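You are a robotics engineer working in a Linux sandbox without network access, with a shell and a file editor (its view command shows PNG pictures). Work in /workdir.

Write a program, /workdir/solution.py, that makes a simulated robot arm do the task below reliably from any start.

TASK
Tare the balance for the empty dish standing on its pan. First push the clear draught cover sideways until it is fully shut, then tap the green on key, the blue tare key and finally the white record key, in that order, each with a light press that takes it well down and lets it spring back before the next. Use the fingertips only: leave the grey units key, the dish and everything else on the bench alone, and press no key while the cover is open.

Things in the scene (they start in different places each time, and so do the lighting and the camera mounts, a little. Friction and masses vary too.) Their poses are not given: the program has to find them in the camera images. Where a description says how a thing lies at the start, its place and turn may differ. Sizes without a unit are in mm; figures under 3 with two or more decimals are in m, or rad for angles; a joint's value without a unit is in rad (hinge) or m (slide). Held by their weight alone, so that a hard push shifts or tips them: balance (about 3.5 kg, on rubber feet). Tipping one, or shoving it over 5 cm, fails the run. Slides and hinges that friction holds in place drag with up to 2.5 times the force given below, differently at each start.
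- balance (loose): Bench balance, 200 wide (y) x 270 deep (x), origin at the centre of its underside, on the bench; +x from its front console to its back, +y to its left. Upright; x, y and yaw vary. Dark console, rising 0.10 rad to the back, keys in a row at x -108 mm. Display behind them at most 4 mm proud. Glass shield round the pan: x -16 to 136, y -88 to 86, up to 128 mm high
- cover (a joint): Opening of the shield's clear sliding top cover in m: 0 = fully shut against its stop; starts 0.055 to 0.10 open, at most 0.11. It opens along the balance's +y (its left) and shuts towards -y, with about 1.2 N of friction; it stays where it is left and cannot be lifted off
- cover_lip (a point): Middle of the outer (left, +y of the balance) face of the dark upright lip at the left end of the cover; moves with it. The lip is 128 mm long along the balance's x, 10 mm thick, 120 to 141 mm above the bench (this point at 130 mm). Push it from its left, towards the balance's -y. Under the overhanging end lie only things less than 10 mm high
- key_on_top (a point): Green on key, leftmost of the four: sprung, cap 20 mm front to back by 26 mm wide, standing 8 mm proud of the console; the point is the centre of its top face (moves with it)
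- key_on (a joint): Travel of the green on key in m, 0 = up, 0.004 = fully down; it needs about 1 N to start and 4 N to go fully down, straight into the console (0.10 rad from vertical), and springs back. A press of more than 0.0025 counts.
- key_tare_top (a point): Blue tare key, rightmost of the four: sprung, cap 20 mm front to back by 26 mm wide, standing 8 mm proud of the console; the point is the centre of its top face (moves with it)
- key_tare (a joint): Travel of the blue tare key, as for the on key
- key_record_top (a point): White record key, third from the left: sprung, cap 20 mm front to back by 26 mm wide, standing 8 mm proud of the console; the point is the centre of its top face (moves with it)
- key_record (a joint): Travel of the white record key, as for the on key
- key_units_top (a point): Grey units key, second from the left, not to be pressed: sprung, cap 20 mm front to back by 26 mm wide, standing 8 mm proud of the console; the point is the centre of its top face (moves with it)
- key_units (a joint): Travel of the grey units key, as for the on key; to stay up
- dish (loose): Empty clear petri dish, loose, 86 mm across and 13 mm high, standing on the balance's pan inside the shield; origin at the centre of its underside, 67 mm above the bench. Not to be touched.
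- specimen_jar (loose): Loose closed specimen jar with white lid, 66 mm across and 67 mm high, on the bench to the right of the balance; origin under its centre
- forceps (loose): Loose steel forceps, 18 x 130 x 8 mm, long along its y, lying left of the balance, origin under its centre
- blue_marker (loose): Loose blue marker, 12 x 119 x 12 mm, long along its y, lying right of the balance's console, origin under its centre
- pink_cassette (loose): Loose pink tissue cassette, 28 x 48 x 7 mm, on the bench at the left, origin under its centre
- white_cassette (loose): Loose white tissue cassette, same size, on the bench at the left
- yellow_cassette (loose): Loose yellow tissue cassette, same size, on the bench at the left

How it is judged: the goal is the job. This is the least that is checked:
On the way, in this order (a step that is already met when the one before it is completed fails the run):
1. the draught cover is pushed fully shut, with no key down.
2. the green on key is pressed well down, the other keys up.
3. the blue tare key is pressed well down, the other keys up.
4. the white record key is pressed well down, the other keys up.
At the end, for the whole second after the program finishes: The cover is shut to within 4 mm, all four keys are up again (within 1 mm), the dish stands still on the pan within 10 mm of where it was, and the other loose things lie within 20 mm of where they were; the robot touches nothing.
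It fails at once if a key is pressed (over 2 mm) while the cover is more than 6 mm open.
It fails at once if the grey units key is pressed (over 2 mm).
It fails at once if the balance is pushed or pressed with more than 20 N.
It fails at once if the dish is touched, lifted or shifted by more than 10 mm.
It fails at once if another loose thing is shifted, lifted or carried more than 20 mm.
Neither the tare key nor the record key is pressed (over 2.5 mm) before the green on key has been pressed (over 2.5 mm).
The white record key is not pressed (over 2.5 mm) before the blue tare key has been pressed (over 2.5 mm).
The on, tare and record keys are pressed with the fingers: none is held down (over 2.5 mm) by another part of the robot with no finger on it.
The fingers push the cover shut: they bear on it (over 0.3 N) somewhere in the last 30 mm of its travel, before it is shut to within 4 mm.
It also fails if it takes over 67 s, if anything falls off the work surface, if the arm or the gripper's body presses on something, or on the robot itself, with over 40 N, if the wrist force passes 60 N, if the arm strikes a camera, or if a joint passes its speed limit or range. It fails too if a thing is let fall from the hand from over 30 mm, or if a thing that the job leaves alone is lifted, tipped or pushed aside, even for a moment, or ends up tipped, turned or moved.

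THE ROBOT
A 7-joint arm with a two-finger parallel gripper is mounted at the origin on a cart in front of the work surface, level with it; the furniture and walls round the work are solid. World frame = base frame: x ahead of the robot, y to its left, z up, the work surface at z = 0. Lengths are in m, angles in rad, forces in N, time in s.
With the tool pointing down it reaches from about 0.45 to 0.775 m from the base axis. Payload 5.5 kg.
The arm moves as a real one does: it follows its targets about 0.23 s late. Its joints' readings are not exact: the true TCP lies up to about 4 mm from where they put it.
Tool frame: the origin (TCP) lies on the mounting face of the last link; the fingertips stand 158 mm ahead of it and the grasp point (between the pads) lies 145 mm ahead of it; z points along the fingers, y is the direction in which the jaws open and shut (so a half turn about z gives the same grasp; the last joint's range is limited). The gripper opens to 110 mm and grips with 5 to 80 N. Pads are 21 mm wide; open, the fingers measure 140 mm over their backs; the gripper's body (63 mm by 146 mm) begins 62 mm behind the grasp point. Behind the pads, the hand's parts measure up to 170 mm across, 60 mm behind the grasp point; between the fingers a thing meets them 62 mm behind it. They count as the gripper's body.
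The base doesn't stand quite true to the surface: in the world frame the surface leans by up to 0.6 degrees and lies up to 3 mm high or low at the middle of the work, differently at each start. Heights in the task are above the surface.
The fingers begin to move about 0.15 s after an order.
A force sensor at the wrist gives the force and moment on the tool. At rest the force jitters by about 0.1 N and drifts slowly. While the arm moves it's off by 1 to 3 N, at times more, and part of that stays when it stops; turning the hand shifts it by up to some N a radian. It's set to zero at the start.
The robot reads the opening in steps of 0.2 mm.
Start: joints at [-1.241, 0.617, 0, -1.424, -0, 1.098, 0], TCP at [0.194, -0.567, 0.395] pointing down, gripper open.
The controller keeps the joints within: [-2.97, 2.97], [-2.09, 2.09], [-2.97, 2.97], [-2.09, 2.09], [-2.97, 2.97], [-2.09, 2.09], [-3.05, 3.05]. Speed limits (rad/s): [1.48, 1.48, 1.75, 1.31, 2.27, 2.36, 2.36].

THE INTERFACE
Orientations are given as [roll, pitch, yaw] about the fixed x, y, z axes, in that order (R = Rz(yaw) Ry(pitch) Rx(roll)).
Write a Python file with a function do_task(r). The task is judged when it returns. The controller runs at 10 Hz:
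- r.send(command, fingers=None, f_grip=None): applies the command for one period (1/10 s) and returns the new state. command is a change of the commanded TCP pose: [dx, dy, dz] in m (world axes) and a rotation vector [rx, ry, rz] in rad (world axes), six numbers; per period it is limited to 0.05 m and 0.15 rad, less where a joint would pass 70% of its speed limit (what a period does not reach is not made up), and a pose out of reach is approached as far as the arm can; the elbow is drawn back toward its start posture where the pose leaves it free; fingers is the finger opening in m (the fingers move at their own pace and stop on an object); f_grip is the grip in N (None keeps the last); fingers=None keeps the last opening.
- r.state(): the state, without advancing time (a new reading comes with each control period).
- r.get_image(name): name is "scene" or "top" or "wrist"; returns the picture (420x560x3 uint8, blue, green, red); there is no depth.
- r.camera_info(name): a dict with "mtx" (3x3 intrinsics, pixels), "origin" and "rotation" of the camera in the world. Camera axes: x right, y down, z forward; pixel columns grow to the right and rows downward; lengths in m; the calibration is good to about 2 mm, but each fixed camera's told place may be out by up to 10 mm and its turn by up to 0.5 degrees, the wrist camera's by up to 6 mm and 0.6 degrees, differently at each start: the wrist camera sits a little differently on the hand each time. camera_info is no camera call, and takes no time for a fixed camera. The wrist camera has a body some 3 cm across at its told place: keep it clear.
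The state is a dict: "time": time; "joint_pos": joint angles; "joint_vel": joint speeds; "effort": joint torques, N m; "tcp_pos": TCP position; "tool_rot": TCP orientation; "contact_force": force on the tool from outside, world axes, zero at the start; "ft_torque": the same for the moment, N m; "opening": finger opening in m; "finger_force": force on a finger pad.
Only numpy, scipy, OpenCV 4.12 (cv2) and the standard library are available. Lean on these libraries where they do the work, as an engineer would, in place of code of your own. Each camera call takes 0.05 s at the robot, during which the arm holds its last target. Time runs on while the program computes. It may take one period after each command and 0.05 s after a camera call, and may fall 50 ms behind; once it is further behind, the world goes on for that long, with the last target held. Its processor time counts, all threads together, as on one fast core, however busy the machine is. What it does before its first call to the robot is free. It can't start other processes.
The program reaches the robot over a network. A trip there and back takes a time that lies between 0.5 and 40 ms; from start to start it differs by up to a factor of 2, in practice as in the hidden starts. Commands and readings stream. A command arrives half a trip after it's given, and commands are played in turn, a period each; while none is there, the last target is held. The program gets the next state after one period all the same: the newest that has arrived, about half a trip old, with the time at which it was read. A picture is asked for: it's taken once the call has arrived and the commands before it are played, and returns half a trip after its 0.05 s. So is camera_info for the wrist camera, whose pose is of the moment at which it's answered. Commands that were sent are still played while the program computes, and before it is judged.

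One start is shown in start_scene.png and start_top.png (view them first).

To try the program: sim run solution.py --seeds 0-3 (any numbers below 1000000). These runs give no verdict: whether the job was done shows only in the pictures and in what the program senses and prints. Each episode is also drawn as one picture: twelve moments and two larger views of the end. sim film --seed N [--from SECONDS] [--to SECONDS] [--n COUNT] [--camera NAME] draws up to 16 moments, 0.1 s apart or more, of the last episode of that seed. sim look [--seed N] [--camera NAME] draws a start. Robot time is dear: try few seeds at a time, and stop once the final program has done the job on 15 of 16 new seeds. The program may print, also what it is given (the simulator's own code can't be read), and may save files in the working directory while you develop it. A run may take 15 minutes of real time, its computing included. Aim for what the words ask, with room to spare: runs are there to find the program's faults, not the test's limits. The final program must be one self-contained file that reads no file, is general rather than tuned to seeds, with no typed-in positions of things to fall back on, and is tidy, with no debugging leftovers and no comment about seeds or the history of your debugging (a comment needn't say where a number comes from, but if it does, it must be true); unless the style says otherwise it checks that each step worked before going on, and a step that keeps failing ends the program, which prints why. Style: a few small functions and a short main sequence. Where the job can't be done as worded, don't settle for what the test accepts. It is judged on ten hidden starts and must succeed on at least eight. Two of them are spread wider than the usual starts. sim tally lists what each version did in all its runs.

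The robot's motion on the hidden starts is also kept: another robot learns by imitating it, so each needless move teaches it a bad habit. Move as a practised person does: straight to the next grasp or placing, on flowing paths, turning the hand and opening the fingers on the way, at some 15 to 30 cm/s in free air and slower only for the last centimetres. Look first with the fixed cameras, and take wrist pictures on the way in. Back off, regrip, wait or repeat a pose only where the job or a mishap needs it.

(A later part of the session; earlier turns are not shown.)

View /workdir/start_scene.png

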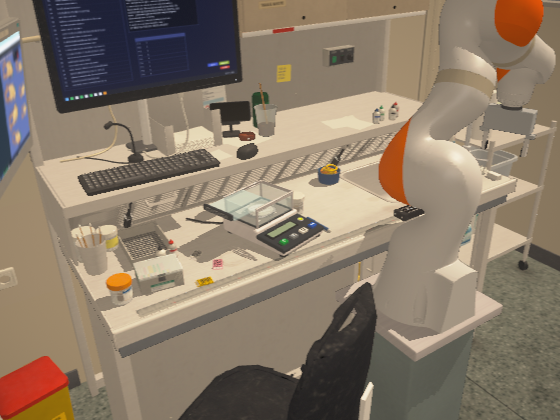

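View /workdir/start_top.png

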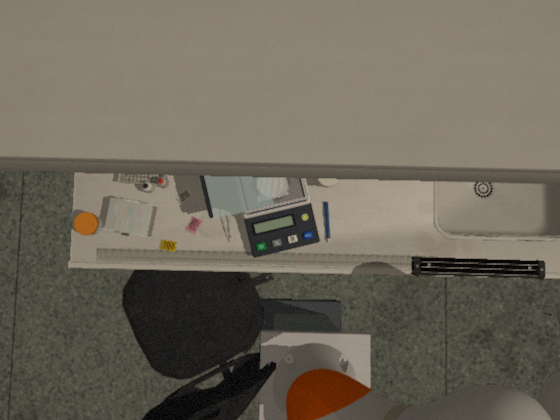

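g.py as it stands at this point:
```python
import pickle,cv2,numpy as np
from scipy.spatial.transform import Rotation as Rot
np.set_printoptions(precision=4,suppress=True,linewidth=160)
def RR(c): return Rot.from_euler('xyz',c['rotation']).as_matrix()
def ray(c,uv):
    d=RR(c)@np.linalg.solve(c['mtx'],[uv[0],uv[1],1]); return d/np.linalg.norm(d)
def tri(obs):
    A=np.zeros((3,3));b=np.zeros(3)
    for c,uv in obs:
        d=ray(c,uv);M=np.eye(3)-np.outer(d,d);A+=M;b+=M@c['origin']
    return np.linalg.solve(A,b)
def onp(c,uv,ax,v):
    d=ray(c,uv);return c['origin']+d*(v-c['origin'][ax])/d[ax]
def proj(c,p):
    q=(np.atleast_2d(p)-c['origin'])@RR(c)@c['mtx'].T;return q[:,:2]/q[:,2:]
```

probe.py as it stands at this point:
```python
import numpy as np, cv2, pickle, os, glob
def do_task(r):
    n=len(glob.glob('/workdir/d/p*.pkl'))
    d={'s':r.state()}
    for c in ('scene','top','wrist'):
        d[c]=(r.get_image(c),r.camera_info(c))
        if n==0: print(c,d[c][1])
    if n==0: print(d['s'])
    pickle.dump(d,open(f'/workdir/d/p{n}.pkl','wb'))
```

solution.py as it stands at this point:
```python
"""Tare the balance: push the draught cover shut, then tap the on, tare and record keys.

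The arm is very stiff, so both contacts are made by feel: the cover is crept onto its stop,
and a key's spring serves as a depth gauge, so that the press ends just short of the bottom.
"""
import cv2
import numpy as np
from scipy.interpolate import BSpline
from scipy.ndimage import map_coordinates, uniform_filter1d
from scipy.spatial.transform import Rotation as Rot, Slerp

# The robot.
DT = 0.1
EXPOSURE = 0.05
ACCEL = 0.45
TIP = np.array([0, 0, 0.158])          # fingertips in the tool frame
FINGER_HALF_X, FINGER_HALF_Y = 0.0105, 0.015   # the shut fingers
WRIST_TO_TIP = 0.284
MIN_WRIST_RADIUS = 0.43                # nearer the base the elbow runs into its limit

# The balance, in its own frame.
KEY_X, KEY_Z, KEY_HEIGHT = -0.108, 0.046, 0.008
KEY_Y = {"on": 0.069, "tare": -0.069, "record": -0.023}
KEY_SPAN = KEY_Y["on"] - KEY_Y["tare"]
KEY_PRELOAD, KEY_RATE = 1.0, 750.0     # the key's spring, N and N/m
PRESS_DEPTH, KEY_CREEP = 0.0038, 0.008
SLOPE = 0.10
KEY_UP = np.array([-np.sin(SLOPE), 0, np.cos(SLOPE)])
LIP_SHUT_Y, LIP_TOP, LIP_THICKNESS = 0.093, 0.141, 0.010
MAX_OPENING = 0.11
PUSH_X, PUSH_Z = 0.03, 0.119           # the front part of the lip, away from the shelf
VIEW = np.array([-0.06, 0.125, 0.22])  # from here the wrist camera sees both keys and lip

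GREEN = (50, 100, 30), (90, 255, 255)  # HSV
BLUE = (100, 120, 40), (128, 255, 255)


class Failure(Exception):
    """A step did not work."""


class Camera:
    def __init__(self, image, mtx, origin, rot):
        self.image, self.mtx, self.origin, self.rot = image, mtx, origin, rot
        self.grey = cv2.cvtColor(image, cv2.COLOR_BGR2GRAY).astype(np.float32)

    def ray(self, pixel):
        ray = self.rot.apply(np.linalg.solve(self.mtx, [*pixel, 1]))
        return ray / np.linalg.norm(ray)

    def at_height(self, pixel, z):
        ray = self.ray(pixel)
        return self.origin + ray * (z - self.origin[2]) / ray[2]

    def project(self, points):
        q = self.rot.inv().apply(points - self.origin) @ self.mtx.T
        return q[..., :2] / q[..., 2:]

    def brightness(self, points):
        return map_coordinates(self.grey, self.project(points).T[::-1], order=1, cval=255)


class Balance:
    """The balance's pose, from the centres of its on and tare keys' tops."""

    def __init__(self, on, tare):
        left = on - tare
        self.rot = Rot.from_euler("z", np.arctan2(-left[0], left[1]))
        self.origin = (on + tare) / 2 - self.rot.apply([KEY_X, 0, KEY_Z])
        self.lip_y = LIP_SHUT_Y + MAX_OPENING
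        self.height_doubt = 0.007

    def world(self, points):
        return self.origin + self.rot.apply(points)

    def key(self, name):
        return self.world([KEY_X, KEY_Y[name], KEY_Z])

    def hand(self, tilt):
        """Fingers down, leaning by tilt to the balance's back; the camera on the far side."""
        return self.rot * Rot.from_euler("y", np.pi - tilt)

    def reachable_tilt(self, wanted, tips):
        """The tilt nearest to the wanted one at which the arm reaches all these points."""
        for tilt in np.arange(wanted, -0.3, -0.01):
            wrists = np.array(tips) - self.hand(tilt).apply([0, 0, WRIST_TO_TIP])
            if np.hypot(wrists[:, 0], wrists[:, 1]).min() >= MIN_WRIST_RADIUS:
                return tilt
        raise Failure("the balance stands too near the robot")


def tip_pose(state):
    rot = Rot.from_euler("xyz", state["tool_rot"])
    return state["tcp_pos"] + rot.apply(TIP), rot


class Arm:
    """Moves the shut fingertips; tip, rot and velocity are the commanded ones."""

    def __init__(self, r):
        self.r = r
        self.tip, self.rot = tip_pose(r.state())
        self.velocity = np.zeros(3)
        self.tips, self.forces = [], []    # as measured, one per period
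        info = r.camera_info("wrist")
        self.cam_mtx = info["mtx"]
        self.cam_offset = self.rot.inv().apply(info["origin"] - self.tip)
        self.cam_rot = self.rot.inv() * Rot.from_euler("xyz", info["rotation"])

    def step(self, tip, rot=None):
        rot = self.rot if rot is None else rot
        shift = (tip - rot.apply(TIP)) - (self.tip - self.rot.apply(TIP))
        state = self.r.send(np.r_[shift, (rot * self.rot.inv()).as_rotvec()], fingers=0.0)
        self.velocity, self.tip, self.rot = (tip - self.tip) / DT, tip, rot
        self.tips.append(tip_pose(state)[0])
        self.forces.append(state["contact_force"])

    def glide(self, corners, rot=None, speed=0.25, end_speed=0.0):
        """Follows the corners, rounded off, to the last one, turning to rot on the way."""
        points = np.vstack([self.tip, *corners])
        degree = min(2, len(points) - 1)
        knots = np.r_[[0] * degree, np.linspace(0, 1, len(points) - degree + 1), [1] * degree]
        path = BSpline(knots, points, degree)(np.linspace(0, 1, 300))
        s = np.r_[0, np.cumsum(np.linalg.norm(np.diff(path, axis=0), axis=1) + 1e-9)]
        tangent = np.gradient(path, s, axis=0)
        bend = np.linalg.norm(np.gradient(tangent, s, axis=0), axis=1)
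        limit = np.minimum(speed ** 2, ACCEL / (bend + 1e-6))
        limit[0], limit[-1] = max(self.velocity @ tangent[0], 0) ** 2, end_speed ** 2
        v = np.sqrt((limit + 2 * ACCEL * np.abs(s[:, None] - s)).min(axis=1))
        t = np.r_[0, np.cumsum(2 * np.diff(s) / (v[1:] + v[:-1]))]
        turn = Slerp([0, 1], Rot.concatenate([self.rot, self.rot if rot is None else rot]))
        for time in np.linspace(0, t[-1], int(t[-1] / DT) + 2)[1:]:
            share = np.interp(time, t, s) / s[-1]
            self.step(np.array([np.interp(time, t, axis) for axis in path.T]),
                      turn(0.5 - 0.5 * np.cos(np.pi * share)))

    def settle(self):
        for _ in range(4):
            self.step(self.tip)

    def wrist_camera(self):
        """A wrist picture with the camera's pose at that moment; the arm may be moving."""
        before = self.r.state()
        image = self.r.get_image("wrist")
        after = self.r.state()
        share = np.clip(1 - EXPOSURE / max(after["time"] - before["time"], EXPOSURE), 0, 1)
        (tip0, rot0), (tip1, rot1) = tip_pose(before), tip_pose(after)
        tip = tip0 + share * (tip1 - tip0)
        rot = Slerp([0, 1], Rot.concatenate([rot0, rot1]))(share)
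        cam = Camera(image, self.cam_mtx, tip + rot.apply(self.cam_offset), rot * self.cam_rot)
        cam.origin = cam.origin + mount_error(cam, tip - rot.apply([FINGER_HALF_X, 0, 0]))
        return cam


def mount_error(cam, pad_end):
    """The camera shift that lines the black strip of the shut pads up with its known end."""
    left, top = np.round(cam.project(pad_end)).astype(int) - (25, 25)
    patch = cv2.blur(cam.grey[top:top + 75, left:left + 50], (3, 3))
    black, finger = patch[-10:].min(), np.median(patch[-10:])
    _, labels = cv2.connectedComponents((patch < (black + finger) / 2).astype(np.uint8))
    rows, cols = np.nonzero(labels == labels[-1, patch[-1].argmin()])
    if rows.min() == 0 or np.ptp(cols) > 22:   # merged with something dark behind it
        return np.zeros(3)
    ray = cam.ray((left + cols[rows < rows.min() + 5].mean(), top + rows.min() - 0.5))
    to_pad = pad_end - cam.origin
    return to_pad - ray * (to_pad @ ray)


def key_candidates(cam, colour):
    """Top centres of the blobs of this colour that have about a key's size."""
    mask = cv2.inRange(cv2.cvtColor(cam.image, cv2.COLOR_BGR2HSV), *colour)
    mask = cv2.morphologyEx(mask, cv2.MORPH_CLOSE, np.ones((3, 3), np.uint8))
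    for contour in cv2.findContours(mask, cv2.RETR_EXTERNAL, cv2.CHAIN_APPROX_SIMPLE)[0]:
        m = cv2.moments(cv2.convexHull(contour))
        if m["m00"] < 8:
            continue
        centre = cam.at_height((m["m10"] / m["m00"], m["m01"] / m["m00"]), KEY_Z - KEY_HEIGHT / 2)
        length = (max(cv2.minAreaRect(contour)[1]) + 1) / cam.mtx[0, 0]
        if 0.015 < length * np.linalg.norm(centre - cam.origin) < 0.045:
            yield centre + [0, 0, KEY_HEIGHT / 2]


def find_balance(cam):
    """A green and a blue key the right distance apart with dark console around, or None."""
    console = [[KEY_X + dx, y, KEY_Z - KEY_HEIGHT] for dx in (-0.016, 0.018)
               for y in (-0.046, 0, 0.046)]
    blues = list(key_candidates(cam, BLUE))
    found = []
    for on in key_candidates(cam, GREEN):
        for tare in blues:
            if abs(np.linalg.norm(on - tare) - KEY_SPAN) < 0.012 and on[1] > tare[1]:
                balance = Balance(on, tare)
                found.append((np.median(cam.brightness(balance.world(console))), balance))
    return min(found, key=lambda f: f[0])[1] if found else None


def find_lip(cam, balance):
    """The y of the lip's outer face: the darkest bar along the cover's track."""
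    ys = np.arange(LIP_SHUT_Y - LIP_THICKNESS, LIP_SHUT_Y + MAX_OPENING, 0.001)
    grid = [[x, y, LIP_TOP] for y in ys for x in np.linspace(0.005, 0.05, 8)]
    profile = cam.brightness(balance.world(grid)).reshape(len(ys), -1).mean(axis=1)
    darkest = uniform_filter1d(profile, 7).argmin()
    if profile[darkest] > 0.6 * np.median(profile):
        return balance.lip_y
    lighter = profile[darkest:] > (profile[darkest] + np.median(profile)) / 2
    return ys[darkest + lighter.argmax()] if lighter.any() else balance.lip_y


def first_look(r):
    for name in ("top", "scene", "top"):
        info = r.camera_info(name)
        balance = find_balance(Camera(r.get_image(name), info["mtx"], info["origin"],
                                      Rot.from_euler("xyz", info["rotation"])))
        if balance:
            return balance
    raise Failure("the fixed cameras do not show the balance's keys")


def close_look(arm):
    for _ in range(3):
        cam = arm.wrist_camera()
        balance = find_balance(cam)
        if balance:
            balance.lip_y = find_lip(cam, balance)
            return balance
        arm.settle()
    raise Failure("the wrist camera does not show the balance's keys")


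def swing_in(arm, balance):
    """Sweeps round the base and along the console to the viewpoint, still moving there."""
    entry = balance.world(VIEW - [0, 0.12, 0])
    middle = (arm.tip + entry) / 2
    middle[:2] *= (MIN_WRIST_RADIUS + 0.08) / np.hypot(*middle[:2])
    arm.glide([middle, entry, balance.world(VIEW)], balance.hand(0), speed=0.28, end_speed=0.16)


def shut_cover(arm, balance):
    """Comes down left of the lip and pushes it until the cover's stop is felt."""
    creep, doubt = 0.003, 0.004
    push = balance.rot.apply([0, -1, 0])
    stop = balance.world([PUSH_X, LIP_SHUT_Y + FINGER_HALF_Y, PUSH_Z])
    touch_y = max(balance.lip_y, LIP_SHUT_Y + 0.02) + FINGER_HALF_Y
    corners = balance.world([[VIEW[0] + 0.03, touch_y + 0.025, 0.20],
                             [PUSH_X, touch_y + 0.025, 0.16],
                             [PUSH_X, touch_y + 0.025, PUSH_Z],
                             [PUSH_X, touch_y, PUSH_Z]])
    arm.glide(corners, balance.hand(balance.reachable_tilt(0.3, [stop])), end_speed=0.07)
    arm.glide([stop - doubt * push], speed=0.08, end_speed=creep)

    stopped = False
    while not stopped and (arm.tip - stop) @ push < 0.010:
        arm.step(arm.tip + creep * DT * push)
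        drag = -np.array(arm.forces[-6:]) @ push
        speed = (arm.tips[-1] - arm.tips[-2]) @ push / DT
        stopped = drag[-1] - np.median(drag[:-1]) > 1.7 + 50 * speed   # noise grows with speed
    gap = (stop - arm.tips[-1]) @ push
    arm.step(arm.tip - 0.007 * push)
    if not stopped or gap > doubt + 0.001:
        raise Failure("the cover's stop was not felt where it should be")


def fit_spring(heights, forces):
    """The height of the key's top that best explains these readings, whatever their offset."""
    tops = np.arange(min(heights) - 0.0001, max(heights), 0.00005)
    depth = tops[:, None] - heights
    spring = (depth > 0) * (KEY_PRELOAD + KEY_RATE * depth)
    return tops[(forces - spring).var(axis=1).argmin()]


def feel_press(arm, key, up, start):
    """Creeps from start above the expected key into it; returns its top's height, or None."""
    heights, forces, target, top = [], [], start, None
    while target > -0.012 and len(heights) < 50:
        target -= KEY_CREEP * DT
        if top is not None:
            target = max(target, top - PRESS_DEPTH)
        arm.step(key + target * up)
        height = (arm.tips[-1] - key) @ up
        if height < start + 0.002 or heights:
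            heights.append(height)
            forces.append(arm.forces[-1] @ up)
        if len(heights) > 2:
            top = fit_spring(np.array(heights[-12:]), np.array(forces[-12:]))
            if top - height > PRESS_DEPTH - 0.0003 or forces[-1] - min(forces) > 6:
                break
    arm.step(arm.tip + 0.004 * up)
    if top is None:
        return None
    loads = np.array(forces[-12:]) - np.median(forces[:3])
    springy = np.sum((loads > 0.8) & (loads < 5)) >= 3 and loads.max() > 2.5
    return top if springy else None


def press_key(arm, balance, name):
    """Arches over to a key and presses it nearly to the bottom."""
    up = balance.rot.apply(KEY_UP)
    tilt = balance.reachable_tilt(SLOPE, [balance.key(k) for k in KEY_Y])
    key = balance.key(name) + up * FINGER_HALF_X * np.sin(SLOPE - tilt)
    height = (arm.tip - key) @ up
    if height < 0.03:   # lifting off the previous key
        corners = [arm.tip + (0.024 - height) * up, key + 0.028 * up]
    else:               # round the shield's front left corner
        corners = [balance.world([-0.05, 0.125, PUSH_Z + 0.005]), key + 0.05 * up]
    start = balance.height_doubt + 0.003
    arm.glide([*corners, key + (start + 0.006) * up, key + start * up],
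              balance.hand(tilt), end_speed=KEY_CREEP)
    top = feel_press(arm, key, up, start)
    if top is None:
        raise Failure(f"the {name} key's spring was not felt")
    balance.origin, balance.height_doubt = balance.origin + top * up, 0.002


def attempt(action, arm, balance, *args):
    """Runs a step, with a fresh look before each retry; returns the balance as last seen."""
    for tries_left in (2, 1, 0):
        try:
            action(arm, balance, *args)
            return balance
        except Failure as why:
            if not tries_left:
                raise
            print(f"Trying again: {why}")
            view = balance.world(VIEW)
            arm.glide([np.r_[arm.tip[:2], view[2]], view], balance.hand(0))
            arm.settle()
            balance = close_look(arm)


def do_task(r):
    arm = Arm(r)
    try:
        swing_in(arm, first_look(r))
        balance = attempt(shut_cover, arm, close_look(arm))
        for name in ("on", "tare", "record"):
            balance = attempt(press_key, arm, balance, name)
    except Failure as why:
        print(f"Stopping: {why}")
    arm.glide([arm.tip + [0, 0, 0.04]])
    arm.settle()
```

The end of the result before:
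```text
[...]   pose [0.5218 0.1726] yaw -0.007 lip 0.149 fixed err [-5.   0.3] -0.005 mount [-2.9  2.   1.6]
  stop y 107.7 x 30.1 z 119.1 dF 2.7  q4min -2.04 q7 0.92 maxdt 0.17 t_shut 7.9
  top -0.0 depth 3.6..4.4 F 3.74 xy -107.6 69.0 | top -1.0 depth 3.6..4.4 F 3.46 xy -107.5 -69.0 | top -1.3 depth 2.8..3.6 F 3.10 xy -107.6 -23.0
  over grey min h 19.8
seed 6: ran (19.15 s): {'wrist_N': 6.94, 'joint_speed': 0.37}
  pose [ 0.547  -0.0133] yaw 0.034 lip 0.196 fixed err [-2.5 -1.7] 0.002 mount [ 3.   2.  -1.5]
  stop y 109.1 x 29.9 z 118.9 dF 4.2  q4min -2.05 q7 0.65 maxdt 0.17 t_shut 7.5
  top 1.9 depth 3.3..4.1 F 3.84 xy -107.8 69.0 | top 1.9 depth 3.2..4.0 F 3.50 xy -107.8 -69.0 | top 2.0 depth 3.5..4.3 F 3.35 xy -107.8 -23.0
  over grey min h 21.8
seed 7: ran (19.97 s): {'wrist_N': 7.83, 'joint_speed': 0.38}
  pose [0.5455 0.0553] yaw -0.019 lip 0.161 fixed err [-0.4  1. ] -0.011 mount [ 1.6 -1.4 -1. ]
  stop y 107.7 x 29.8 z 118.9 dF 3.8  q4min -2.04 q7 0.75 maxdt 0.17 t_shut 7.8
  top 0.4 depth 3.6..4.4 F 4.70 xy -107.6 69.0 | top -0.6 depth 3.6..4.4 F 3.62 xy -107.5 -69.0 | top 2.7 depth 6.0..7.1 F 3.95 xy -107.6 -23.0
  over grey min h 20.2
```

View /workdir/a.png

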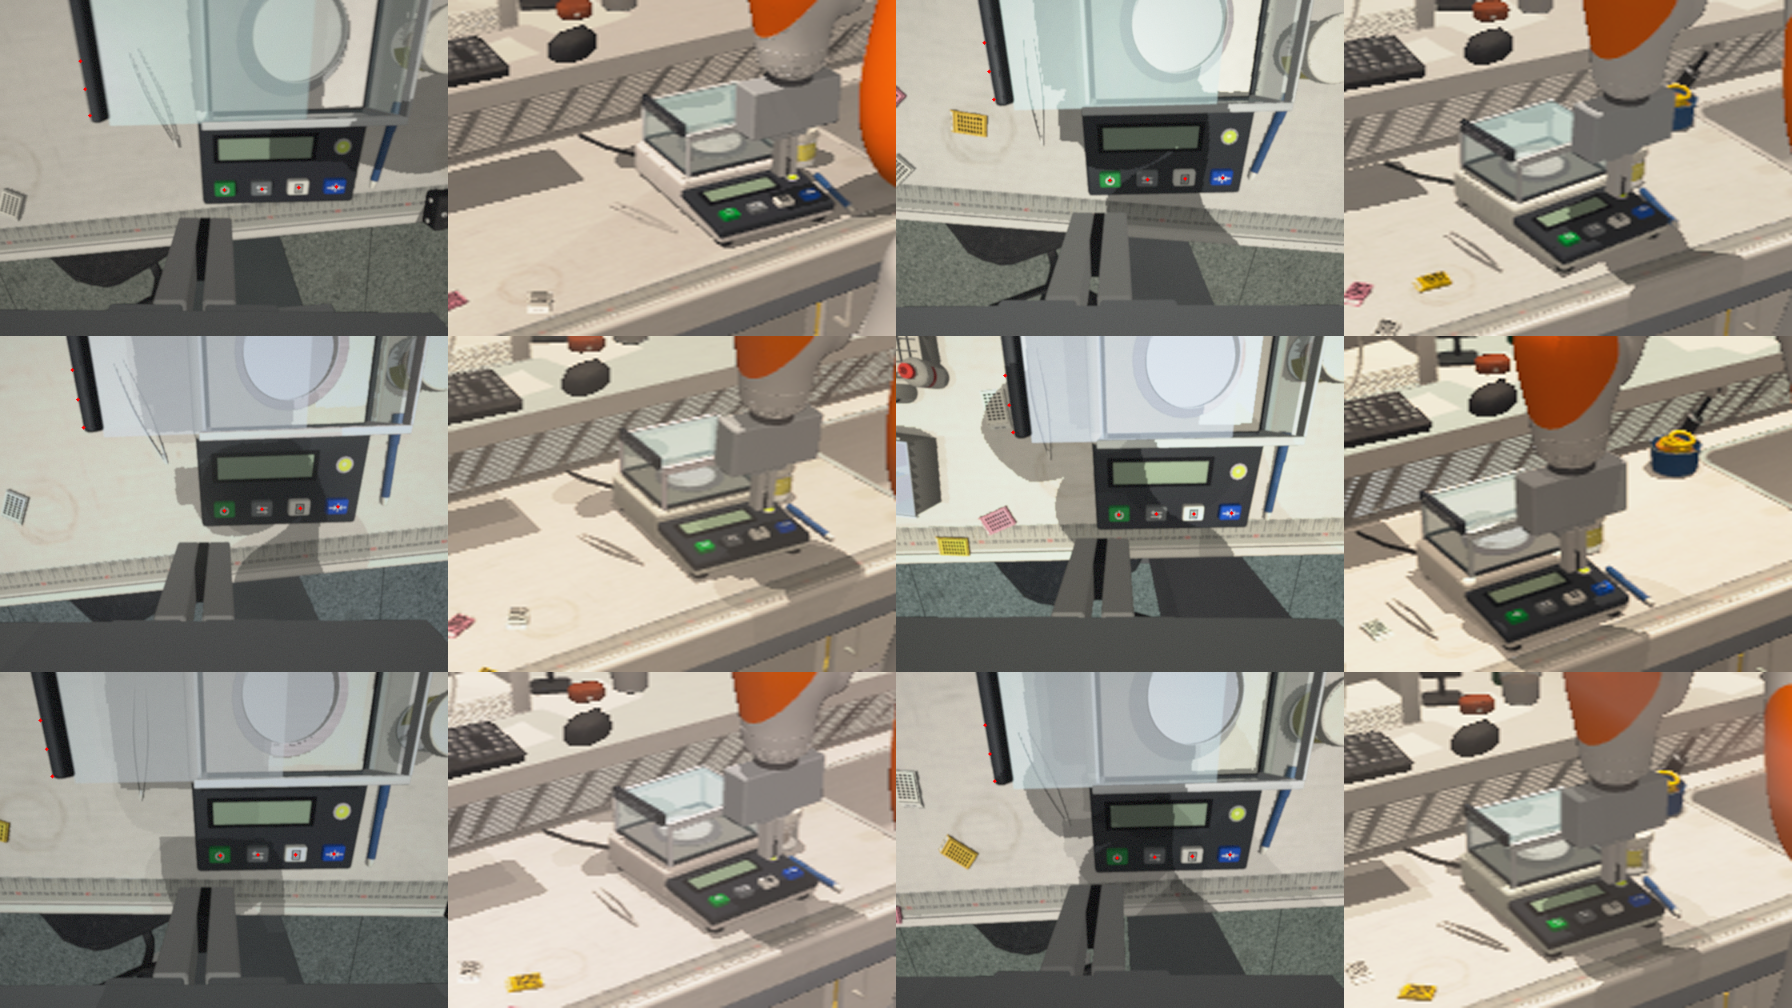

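```bash
cd /workdir; python3 - <<'E'
s=open('solution.py').read()
s=s.replace("""VIEW = np""","""SHIELD_BYPASS = np.array([-0.05, 0.125, 0.124])   # off the shield's front left corner
VIEW = np""")
s=s.replace("""    arm.glide(corners, balance.hand(balance.reachable_tilt(0.3, [stop])), end_speed=0.07)
""","""    tilt = balance.reachable_tilt(PUSH_TILT, [stop, balance.world(SHIELD_BYPASS)])
    arm.glide(corners, balance.hand(tilt), end_speed=0.07)
""")
s=s.replace("SHIELD_BYPASS = np","PUSH_TILT = 0.3                        # keeps the hand's body and camera back from the shelf\nSHIELD_BYPASS = np")
s=s.replace("""    else:               # round the shield's front left corner
        corners = [balance.world([-0.05, 0.125, PUSH_Z + 0.005]), key""","""    else:
        corners = [balance.world(SHIELD_BYPASS), key""")
open('solution.py','w').write(s)
E
cat > off.py <<'E'
import numpy as np, itertools, solution as S
from scipy.spatial.transform import Rotation as Rot
class Fake:
    def __init__(s,b): s.b=b;s.p=np.array([.1942,-.5675,.395]);s.R=Rot.from_euler('xyz',[3.1416,0,1.9006]);s.c=s.p.copy();s.Rc=s.R;s.t=0;s.log=[];s.cl=[];s.last=s.c.copy()
    def state(s):
        tip=s.p+s.R.apply(S.TIP);q=s.b.rot.inv().apply(tip-s.b.origin);F=np.zeros(3)
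        if q[0]>0.02 and q[2]<.13 and q[1]<.108: F[1]=(.108-q[1])*16000
        d=-(q-[-.108,0,.046])@S.KEY_UP
        if d>0: F=S.KEY_UP*(1+750*d)
        return dict(time=s.t,tcp_pos=s.p,tool_rot=s.R.as_euler('xyz'),contact_force=s.b.rot.apply(F))
    def camera_info(s,n): return dict(mtx=np.eye(3),origin=s.p,rotation=[0,0,0])
    def send(s,c,fingers=None):
        o=s.c.copy();oR=s.Rc;s.c=s.c+c[:3];s.Rc=Rot.from_rotvec(c[3:])*s.Rc;s.t+=.1
        s.p=s.p+.57*(.88*o+.12*s.c-s.p);s.R=Rot.from_rotvec(.57*(oR*s.R.inv()).as_rotvec())*s.R
        s.log.append((s.p,s.R));s.cl.append(np.linalg.norm(s.c-s.Rc.apply([0,0,.126])-[0,0,.36]));return s.state()
def bd(P,lo,hi): return np.linalg.norm(np.maximum(0,np.maximum(np.array(lo)-P,P-np.array(hi))),axis=1).min()
body=np.array([[x,y,z] for x in(-.032,0,.032) for y in np.linspace(-.085,.085,9) for z in(.085,.04,0)])
fing=np.array([[x,y,z] for x in(-.0105,.0105) for y in(-.015,.015) for z in(.158,.145,.13)])
for x,y,yaw,op in itertools.product((.49,.585),(-.13,0,.23),(-.35,.35),(.1,)):
    R=Rot.from_euler('z',yaw);mk=lambda:S.Balance(*[np.array([x,y,0])+R.apply([-.108,k,.046]) for k in(.069,-.069)])
    b=mk();r=Fake(mk());b.lip_y=.093+op;arm=S.Arm(r);S.swing_in(arm,b);n0=len(r.log);S.shut_cover(arm,b);n1=len(r.log)
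    for k in S.KEY_Y:S.press_key(arm,b,k)
    B=np.vstack([p+Q.apply(body) for p,Q in r.log]);C=np.array([p+Q.apply([-.084,-.0115,.02]) for p,Q in r.log]);loc=lambda P:R.inv().apply(P-[x,y,0])
    Fi=loc(np.vstack([p+Q.apply(fing) for p,Q in r.log[n1:]]))
    sh=([-.016,-.088,0],[.136,.093,.141]);shelf=([.685,-1,.15],[1,1,.225])
    print(x,y,yaw,'wrist dist %.3f (lim .412)'%min(r.cl),'shelf body %.3f cam %.3f'%(bd(B,*shelf),bd(C,*shelf)-.015),'shield body %.3f cam %.3f'%(bd(loc(B),*sh),bd(loc(C),*sh)-.015),'fing %.3f'%bd(Fi[36:],*sh),'T %.1f'%r.t)
E
python3 off.py; cat > sp.py <<'E'
from g import *
import re,sys
for h in re.findall(r'LOG (\w+)',open('o.txt').read()):
    L=pickle.load(open(f'd/r_{h}.pkl','rb'));S=L['steps'];yaw=[e for e in L['ev'] if e[0]=='close_look'][0][3][1]
    up=Rot.from_euler('z',yaw).apply([-np.sin(.1),0,np.cos(.1)])
    for e in L['ev']:
        if e[0]=='press_key':
            b=e[2];H=np.array([s[2]@up for s in S[b-12:b+2]]);F=np.array([s[0]['contact_force']@up for s in S[b-12:b+2]]);F-=np.median(F[:4])
            print(' '.join('%.1f:%.1f'%((a-H.min())*1e3,f) for a,f in zip(H,F)))
E
python3 sp.py
```

```text
0.49 -0.13 -0.35 wrist dist 0.428 (lim .412) shelf body 0.044 cam 0.053 shield body 0.043 cam 0.013 fing 0.008 T 16.4
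0.49 -0.13 0.35 wrist dist 0.414 (lim .412) shelf body 0.132 cam 0.093 shield body 0.036 cam 0.003 fing 0.008 T 16.3
0.49 0 -0.35 wrist dist 0.430 (lim .412) shelf body 0.050 cam 0.065 shield body 0.034 cam 0.000 fing 0.008 T 17.0
0.49 0 0.35 wrist dist 0.426 (lim .412) shelf body 0.137 cam 0.100 shield body 0.034 cam 0.000 fing 0.008 T 16.8
0.49 0.23 -0.35 wrist dist 0.429 (lim .412) shelf body 0.050 cam 0.065 shield body 0.039 cam 0.018 fing 0.008 T 17.6
0.49 0.23 0.35 wrist dist 0.429 (lim .412) shelf body 0.166 cam 0.155 shield body 0.039 cam 0.025 fing 0.008 T 17.4
0.585 -0.13 -0.35 wrist dist 0.456 (lim .412) shelf body 0.000 cam 0.036 shield body 0.039 cam 0.037 fing 0.008 T 16.3
0.585 -0.13 0.35 wrist dist 0.442 (lim .412) shelf body 0.068 cam 0.064 shield body 0.040 cam 0.037 fing 0.008 T 16.1
0.585 0 -0.35 wrist dist 0.432 (lim .412) shelf body 0.000 cam 0.036 shield body 0.039 cam 0.037 fing 0.008 T 16.7
0.585 0 0.35 wrist dist 0.428 (lim .412) shelf body 0.069 cam 0.065 shield body 0.040 cam 0.037 fing 0.008 T 16.5
0.585 0.23 -0.35 wrist dist 0.481 (lim .412) shelf body 0.000 cam 0.036 shield body 0.039 cam 0.037 fing 0.008 T 17.5
0.585 0.23 0.35 wrist dist 0.490 (lim .412) shelf body 0.071 cam 0.070 shield body 0.039 cam 0.037 fing 0.008 T 17.3
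6.8:-0.0 6.0:-0.0 5.2:0.0 4.4:0.3 3.6:1.1 2.8:1.6 2.0:2.2 1.2:2.6 0.6:2.9 0.2:3.2 0.1:3.6 0.0:3.2 0.9:2.8 3.7:-0.1
6.9:-0.4 6.1:0.1 5.2:-0.1 4.4:0.1 3.6:0.9 2.8:1.3 2.0:2.1 1.2:2.7 0.6:3.4 0.2:3.2 0.0:3.3 0.0:3.2 0.9:2.7 3.8:-0.4
5.9:0.1 5.0:-0.4 4.2:-0.1 3.4:1.5 2.6:1.8 1.8:2.0 1.1:2.8 0.6:3.0 0.3:3.3 0.2:3.1 0.1:3.4 0.0:3.1 0.9:1.8 3.5:0.7
6.5:0.0 5.7:0.1 4.9:-0.1 4.1:-0.0 3.3:1.0 2.5:1.7 1.7:2.7 0.9:3.1 0.4:3.4 0.1:3.5 0.0:3.7 0.0:3.3 0.9:2.4 3.8:0.4
6.0:-0.1 5.1:0.0 4.3:-0.0 3.5:1.2 2.7:1.7 1.9:2.5 1.2:2.8 0.6:3.1 0.3:3.4 0.2:3.2 0.1:3.4 0.0:3.3 0.9:2.1 3.8:-0.3
7.5:-0.1 6.5:-0.2 5.5:0.1 4.7:0.1 3.9:0.3 3.1:1.8 2.3:2.0 1.5:2.6 0.8:3.1 0.4:3.5 0.1:3.6 0.0:3.4 0.9:2.6 3.6:0.2
6.4:-0.0 5.6:0.2 4.8:-0.0 4.0:0.0 3.2:1.7 2.5:2.4 1.7:2.6 1.0:3.0 0.5:3.5 0.2:3.7 0.0:3.8 0.0:3.5 1.1:2.5 4.1:-0.4
7.2:-0.3 6.2:0.0 5.3:0.1 4.4:-0.0 3.6:0.5 2.8:1.7 2.0:1.7 1.2:2.5 0.6:2.8 0.2:3.2 0.0:3.4 0.0:3.2 1.1:1.9 4.2:-1.0
7.0:-0.1 6.1:0.3 5.2:-0.3 4.4:0.1 3.6:0.9 2.8:1.3 2.0:1.8 1.2:2.6 0.6:2.5 0.2:3.1 0.0:3.2 0.0:3.1 1.1:1.8 3.9:-0.7
6.8:0.1 6.0:-0.1 5.2:0.6 4.4:-0.1 3.6:0.9 2.8:1.5 2.0:2.1 1.2:2.7 0.6:3.4 0.2:3.2 0.0:3.7 0.0:3.3 1.1:2.2 4.0:0.6
6.9:0.0 6.0:-0.1 5.2:0.4 4.4:-0.0 3.6:0.7 2.8:1.3 2.0:2.5 1.2:2.5 0.6:2.9 0.2:3.4 0.0:3.5 0.0:3.3 1.1:2.0 4.2:-0.5
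7.3:-0.3 6.2:-0.1 5.3:0.5 4.4:0.1 3.6:0.7 2.8:1.7 2.0:2.4 1.2:3.0 0.6:2.9 0.2:3.5 0.0:3.6 0.0:2.9 1.1:2.1 3.9:-1.9
7.3:-0.2 6.5:0.1 5.7:0.2 4.9:-0.1 4.1:-0.3 3.3:1.1 2.5:2.0 1.8:2.0 1.0:2.8 0.4:3.4 0.1:3.8 0.0:3.1 1.1:2.1 4.1:-0.3
7.6:0.2 6.6:-0.4 5.7:0.0 4.8:-0.0 4.0:-0.2 3.2:1.2 2.4:1.8 1.6:2.3 0.9:2.9 0.3:3.5 0.1:3.4 0.0:3.2 1.1:2.4 4.2:-0.4
6.9:-0.1 6.0:0.1 5.2:0.1 4.3:-0.4 3.5:1.0 2.7:1.7 1.9:2.2 1.2:2.7 0.6:2.9 0.2:3.5 0.1:3.4 0.0:3.1 1.1:2.1 3.9:-0.6
5.2:-0.7 4.4:-0.4 3.6:0.4 2.8:1.1 2.0:1.7 1.2:2.4 0.7:2.6 0.4:2.7 0.2:2.9 0.1:2.8 0.0:4.3 0.0:3.9 1.1:1.7 4.1:-0.5
6.9:-0.0 6.0:-0.1 5.2:0.0 4.4:0.2 3.6:1.4 2.8:1.8 2.0:1.7 1.3:2.6 0.7:3.2 0.3:3.4 0.1:3.6 0.0:3.1 1.1:2.6 4.2:-0.8
7.1:-0.8 6.0:0.1 5.1:-0.1 4.3:0.2 3.5:0.8 2.7:1.7 1.9:2.3 1.1:2.4 0.5:3.1 0.2:3.3 0.0:3.5 0.0:3.2 1.1:2.1 3.9:-0.9
```

```bash
cd /workdir; cat solution.py > probe2.py; cat >> probe2.py <<'E'

def do_task(r):
    o=[]
    for n in("top","scene"):
        i=r.camera_info(n);b=find_balance(Camera(r.get_image(n),i["mtx"],i["origin"],Rot.from_euler("xyz",i["rotation"])))
        o.append("none" if b is None else "%.3f %.3f %.2f"%(*b.origin[:2],b.rot.as_euler("xyz")[2]))
    print("POSE",*o,sep=" | ")
E
sim run probe2.py --seeds 8-39 | grep POSE
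```

```text
    POSE | 0.541 0.045 0.19 | 0.565 0.038 0.22
    POSE | 0.550 0.039 0.19 | none
    POSE | 0.524 -0.098 -0.06 | 0.525 -0.103 -0.07
    POSE | 0.527 0.136 -0.11 | none
    POSE | 0.545 0.208 -0.05 | 0.548 0.197 -0.04
    POSE | 0.539 0.061 -0.02 | none
    POSE | 0.548 0.040 0.23 | 0.547 0.047 0.25
    POSE | 0.537 0.197 -0.10 | 0.513 0.192 -0.13
    POSE | 0.540 0.046 0.02 | none
    POSE | 0.536 -0.079 0.03 | 0.555 -0.074 0.02
    POSE | 0.516 0.206 -0.09 | 0.504 0.197 -0.10
    POSE | 0.545 0.137 -0.09 | 0.521 0.144 -0.09
    POSE | none | none
    POSE | 0.552 0.020 -0.09 | none
    POSE | 0.542 0.076 0.13 | 0.513 0.093 0.14
    POSE | 0.559 0.122 -0.08 | 0.552 0.125 -0.08
    POSE | 0.543 -0.035 0.09 | none
    POSE | 0.534 -0.128 0.03 | none
    POSE | 0.529 0.081 0.16 | none
    POSE | 0.556 -0.050 0.02 | 0.547 -0.032 0.05
    POSE | 0.537 0.110 -0.10 | 0.513 0.119 -0.11
    POSE | 0.534 -0.029 -0.01 | none
    POSE | 0.530 0.036 0.12 | none
    POSE | 0.563 -0.014 0.06 | 0.559 -0.014 0.09
    POSE | 0.531 0.022 -0.00 | 0.525 0.005 0.01
    POSE | 0.529 -0.020 -0.03 | 0.515 -0.030 -0.02
    POSE | 0.533 0.128 0.14 | 0.544 0.147 0.16
    POSE | 0.543 -0.062 0.26 | 0.545 -0.079 0.25
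    POSE | 0.554 0.103 0.04 | none
    POSE | 0.538 0.101 0.16 | 0.534 0.095 0.18
    POSE | 0.553 -0.115 0.13 | none
    POSE | 0.549 0.106 -0.00 | 0.564 0.097 -0.00
```

```bash
cd /workdir; cat > probe.py <<'E'
import pickle,hashlib
def do_task(r):
    d={c:(r.get_image(c),r.camera_info(c)) for c in('scene','top')}
    h=hashlib.md5(d['top'][1]['origin'].tobytes()).hexdigest()[:6];print('ID',h)
    pickle.dump(d,open(f'/workdir/d/f_{h}.pkl','wb'))
E
for s in 20 9 11 13 25; do sim run probe.py --seeds $s | grep ID; done > ids.txt; cat > fl.py <<'E'
from g import *
import solution as S
I=[]
for l in open('ids.txt'):
    d=pickle.load(open(f'd/f_{l.split()[1]}.pkl','rb'));row=[]
    for n in('top','scene'):
        im,i=d[n];c=S.Camera(im,i['mtx'],i['origin'],Rot.from_euler('xyz',i['rotation']))
        near=lambda P:[p[:2] for p in P if .3<p[0]<.6]
        print(n,near(S.key_candidates(c,S.GREEN)),near(S.key_candidates(c,S.BLUE)),S.find_balance(c) is not None)
        h=cv2.cvtColor(im,cv2.COLOR_BGR2HSV);m=np.dstack([cv2.inRange(h,*S.BLUE),cv2.inRange(h,*S.GREEN),h[...,0]*0])
        row+=[cv2.resize(x[195:280,235:385],None,fx=3,fy=3,interpolation=0) for x in(im,m)]
    I.append(np.hstack(row))
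cv2.imwrite('a.png',np.vstack(I))
E
python3 fl.py
```

View /workdir/a.png

```text
top [array([0.4425, 0.0142])] [] False
scene [array([0.4556, 0.0037])] [] False
top [array([0.4313, 0.0865])] [array([ 0.4573, -0.0495])] True
scene [array([0.4117, 0.0909])] [] False
top [array([0.4267, 0.2163])] [array([0.4124, 0.0801])] True
scene [array([0.4195, 0.2276])] [] False
top [array([0.4327, 0.1313])] [array([ 0.4304, -0.0061])] True
scene [array([0.425 , 0.1204])] [] False
top [array([ 0.4251, -0.0621])] [array([ 0.4286, -0.1997])] True
scene [array([ 0.406 , -0.0643])] [] False
```

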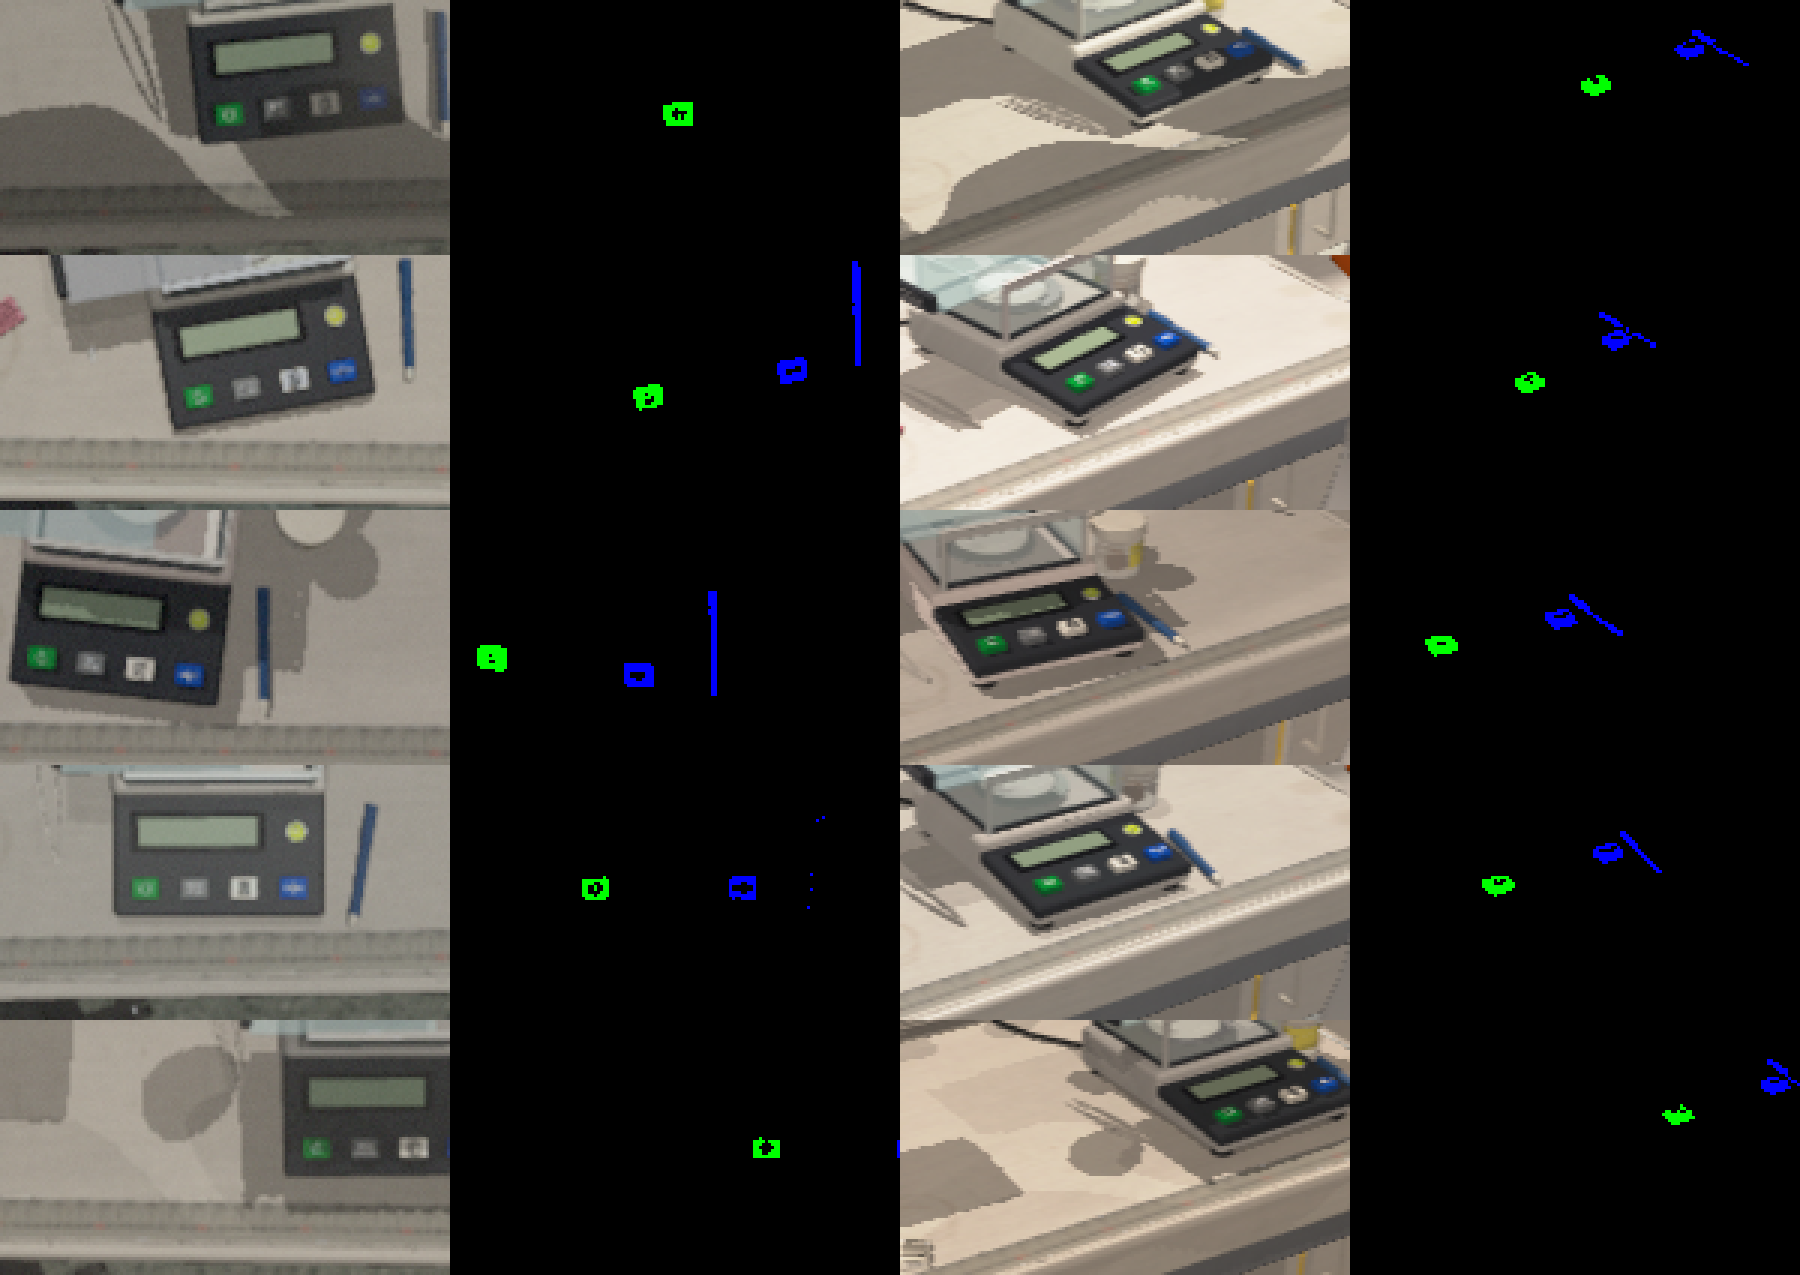

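```bash
cd /workdir; python3 - <<'E'
s=open('solution.py').read()
s=s.replace('''GREEN = (50, 100, 30), (90, 255, 255)  # HSV
BLUE = (100, 120, 40), (128, 255, 255)
''','''BLUE, GREEN = 0, 1                     # image channels
''')
a=s.index("def key_candidates");b=s.index("def find_lip")
s=s[:a]+'''def key_candidates(cam, channel, level):
    """Key-sized blobs in which a channel exceeds the others by level: (top centre, excess)."""
    planes = list(cv2.split(cam.image))
    excess = cv2.subtract(planes.pop(channel), cv2.max(*planes))
    mask = (excess > level).astype(np.uint8)
    for contour in cv2.findContours(mask, cv2.RETR_EXTERNAL, cv2.CHAIN_APPROX_SIMPLE)[0]:
        x, y, w, h = cv2.boundingRect(contour)
        if min(w, h) < 4:
            continue
        m = cv2.moments(cv2.convexHull(contour))
        if m["m00"] < 8:
            continue
        centre = cam.at_height((m["m10"] / m["m00"], m["m01"] / m["m00"]), KEY_Z - KEY_HEIGHT / 2)
        length = (max(cv2.minAreaRect(contour)[1]) + 1) / cam.mtx[0, 0]
        if 0.018 < length * np.linalg.norm(centre - cam.origin) < 0.045:
            yield centre + [0, 0, KEY_HEIGHT / 2], int(excess[y:y + h, x:x + w].max())


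def find_balance(cam):
    """The most vivid green and blue keys that lie as on the dark console, or None."""
    console = [[KEY_X + dx, y, KEY_Z - KEY_HEIGHT] for dx in (-0.014, 0.018)
               for y in (-0.046, 0, 0.046)]
    for level in (22, 14, 35):
        pairs = product(key_candidates(cam, GREEN, level), key_candidates(cam, BLUE, level))
        for (on, _), (tare, _) in sorted(pairs, key=lambda p: -p[0][1] * p[1][1]):
            if abs(np.linalg.norm(on - tare) - KEY_SPAN) < 0.012 and on[1] - tare[1] > 0.09:
                balance = Balance(on, tare)
                if np.median(cam.brightness(balance.world(console))) < np.median(cam.grey):
                    return balance
    return None


'''+s[b:]
s=s.replace('import cv2\n','from itertools import product\n\nimport cv2\n',1)
s=s.replace("PUSH_X, PUSH_Z = 0.03,","PUSH_X, PUSH_Z = 0.025,").replace("0.119           #","0.119          #").replace("PUSH_TILT = 0.3  ","PUSH_TILT = 0.4  ")
open('solution.py','w').write(s)
E
cat > fl.py <<'E'
from g import *
import solution as S,glob,time
def show(n,im,K,o,r,ref=None):
    t=time.process_time();c=S.Camera(im,K,o,Rot.from_euler('xyz',r));b=S.find_balance(c);t=time.process_time()-t
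    if b is None: print(n,'NONE');return
    ex=lambda ch:[e for p,e in S.key_candidates(c,ch,22) if .3<p[0]<.6]
    con=[[S.KEY_X + dx, y, .038] for dx in (-0.014, 0.018) for y in (-0.046, 0, 0.046)]
    print(n,b.origin[:2],'%.3f'%b.rot.as_euler('xyz')[2],ex(1),ex(0),'con %d med %d'%(np.median(c.brightness(b.world(con))),np.median(c.grey)),'%.0f ms'%(t*1e3),'' if ref is None else ((b.origin-ref[0])*1e3).round(1))
for f in glob.glob('d/f_*')+glob.glob('d/p*'):
    d=pickle.load(open(f,'rb'))
    for n in('top','scene'): im,i=d[n];show(n,im,i['mtx'],i['origin'],i['rotation'])
for f in glob.glob('d/r_*'):
    L=pickle.load(open(f,'rb'))
    if 'cam' in L: show('wrist',*L['cam'],[e for e in L['ev'] if e[0]=='close_look'][0][3])
E
python3 fl.py; sed -i 's/(.49,.585),(-.13,0,.23),(-.35,.35)/(.505,.575),(-.17,0,.26),(-.22,.38)/; s/shelf=(\[.685,-1,.15\],\[1,1,.225\])/shelf=([.675,-1,.15],[1,1,.21])/; s/\[.136,.093,.141\]/[.136,.093,.135]/; s/q\[0\]>0.02/q[0]>0.01/' off.py; python3 off.py
```

```text
top [0.5397 0.06  ] -0.019 [64] [70] con 79 med 142 8 ms 
scene [0.5323 0.048 ] -0.022 [97] [103] con 59 med 111 5 ms 
top [ 0.5348 -0.1281] 0.028 [59] [69] con 54 med 145 5 ms 
scene [ 0.5157 -0.1294] 0.029 [83] [] con 48 med 109 10 ms 
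top [0.5274 0.1366] -0.109 [73] [79] con 44 med 142 5 ms 
scene [0.5214 0.1484] -0.097 [84] [36, 83] con 46 med 112 5 ms 
top [ 0.5563 -0.046 ] 0.090 [67] [] con 47 med 131 7 ms 
scene [ 0.57   -0.0565] 0.095 [101] [59] con 62 med 135 6 ms 
top [0.5504 0.0387] 0.188 [77] [80] con 61 med 145 5 ms 
scene NONE
top [ 0.549  -0.0222] -0.097 [81] [82] con 67 med 144 5 ms 
scene [ 0.5595 -0.0221] -0.080 [99] [100] con 77 med 115 5 ms 
top [0.5489 0.0977] -0.121 [70] [74] con 60 med 142 5 ms 
scene [0.525  0.0952] -0.134 [83] [93] con 75 med 122 5 ms 
top [0.5167 0.1723] -0.013 [81] [78] con 73 med 140 5 ms 
scene [0.5224 0.1784] -0.005 [128] [114] con 64 med 105 6 ms 
wrist [0.5494 0.0732] 0.120 [83] [102] con 34 med 158 5 ms [ 0.   0.1 -0. ]
wrist [0.5454 0.055 ] -0.021 [46] [93] con 36 med 148 4 ms [-0.  -0.3 -0. ]
wrist [ 0.5607 -0.0268] -0.083 [47] [95] con 42 med 162 4 ms [-0.2 -0.2  0. ]
wrist [ 0.5469 -0.0128] 0.037 [55] [93] con 43 med 140 4 ms [-0.2  0.5 -0. ]
wrist [0.5502 0.0312] 0.264 [78] [80, 27] con 67 med 145 5 ms [0.  0.1 0. ]
wrist [0.5217 0.1723] -0.009 [61] [112] con 54 med 132 5 ms [-0.  -0.4 -0. ]
wrist [ 0.5315 -0.0745] -0.084 [74] [89] con 47 med 135 5 ms [-0.2  0.1  0. ]
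0.505 -0.17 -0.22 wrist dist 0.424 (lim .412) shelf body 0.060 cam 0.063 shield body 0.050 cam 0.028 fing 0.008 T 16.0
0.505 -0.17 0.38 wrist dist 0.422 (lim .412) shelf body 0.122 cam 0.092 shield body 0.050 cam 0.019 fing 0.008 T 16.0
0.505 0 -0.22 wrist dist 0.430 (lim .412) shelf body 0.067 cam 0.076 shield body 0.045 cam 0.015 fing 0.008 T 16.8
0.505 0 0.38 wrist dist 0.426 (lim .412) shelf body 0.123 cam 0.095 shield body 0.042 cam 0.012 fing 0.008 T 16.6
0.505 0.26 -0.22 wrist dist 0.429 (lim .412) shelf body 0.075 cam 0.090 shield body 0.042 cam 0.037 fing 0.008 T 17.4
0.505 0.26 0.38 wrist dist 0.429 (lim .412) shelf body 0.154 cam 0.159 shield body 0.042 cam 0.041 fing 0.008 T 17.3
0.575 -0.17 -0.22 wrist dist 0.455 (lim .412) shelf body 0.006 cam 0.055 shield body 0.042 cam 0.042 fing 0.008 T 16.0
0.575 -0.17 0.38 wrist dist 0.444 (lim .412) shelf body 0.072 cam 0.077 shield body 0.048 cam 0.042 fing 0.008 T 15.8
0.575 0 -0.22 wrist dist 0.430 (lim .412) shelf body 0.006 cam 0.055 shield body 0.042 cam 0.041 fing 0.008 T 16.6
0.575 0 0.38 wrist dist 0.426 (lim .412) shelf body 0.071 cam 0.074 shield body 0.049 cam 0.039 fing 0.008 T 16.4
0.575 0.26 -0.22 wrist dist 0.480 (lim .412) shelf body 0.006 cam 0.055 shield body 0.042 cam 0.042 fing 0.008 T 17.4
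0.575 0.26 0.38 wrist dist 0.491 (lim .412) shelf body 0.084 cam 0.090 shield body 0.042 cam 0.042 fing 0.008 T 17.3
```

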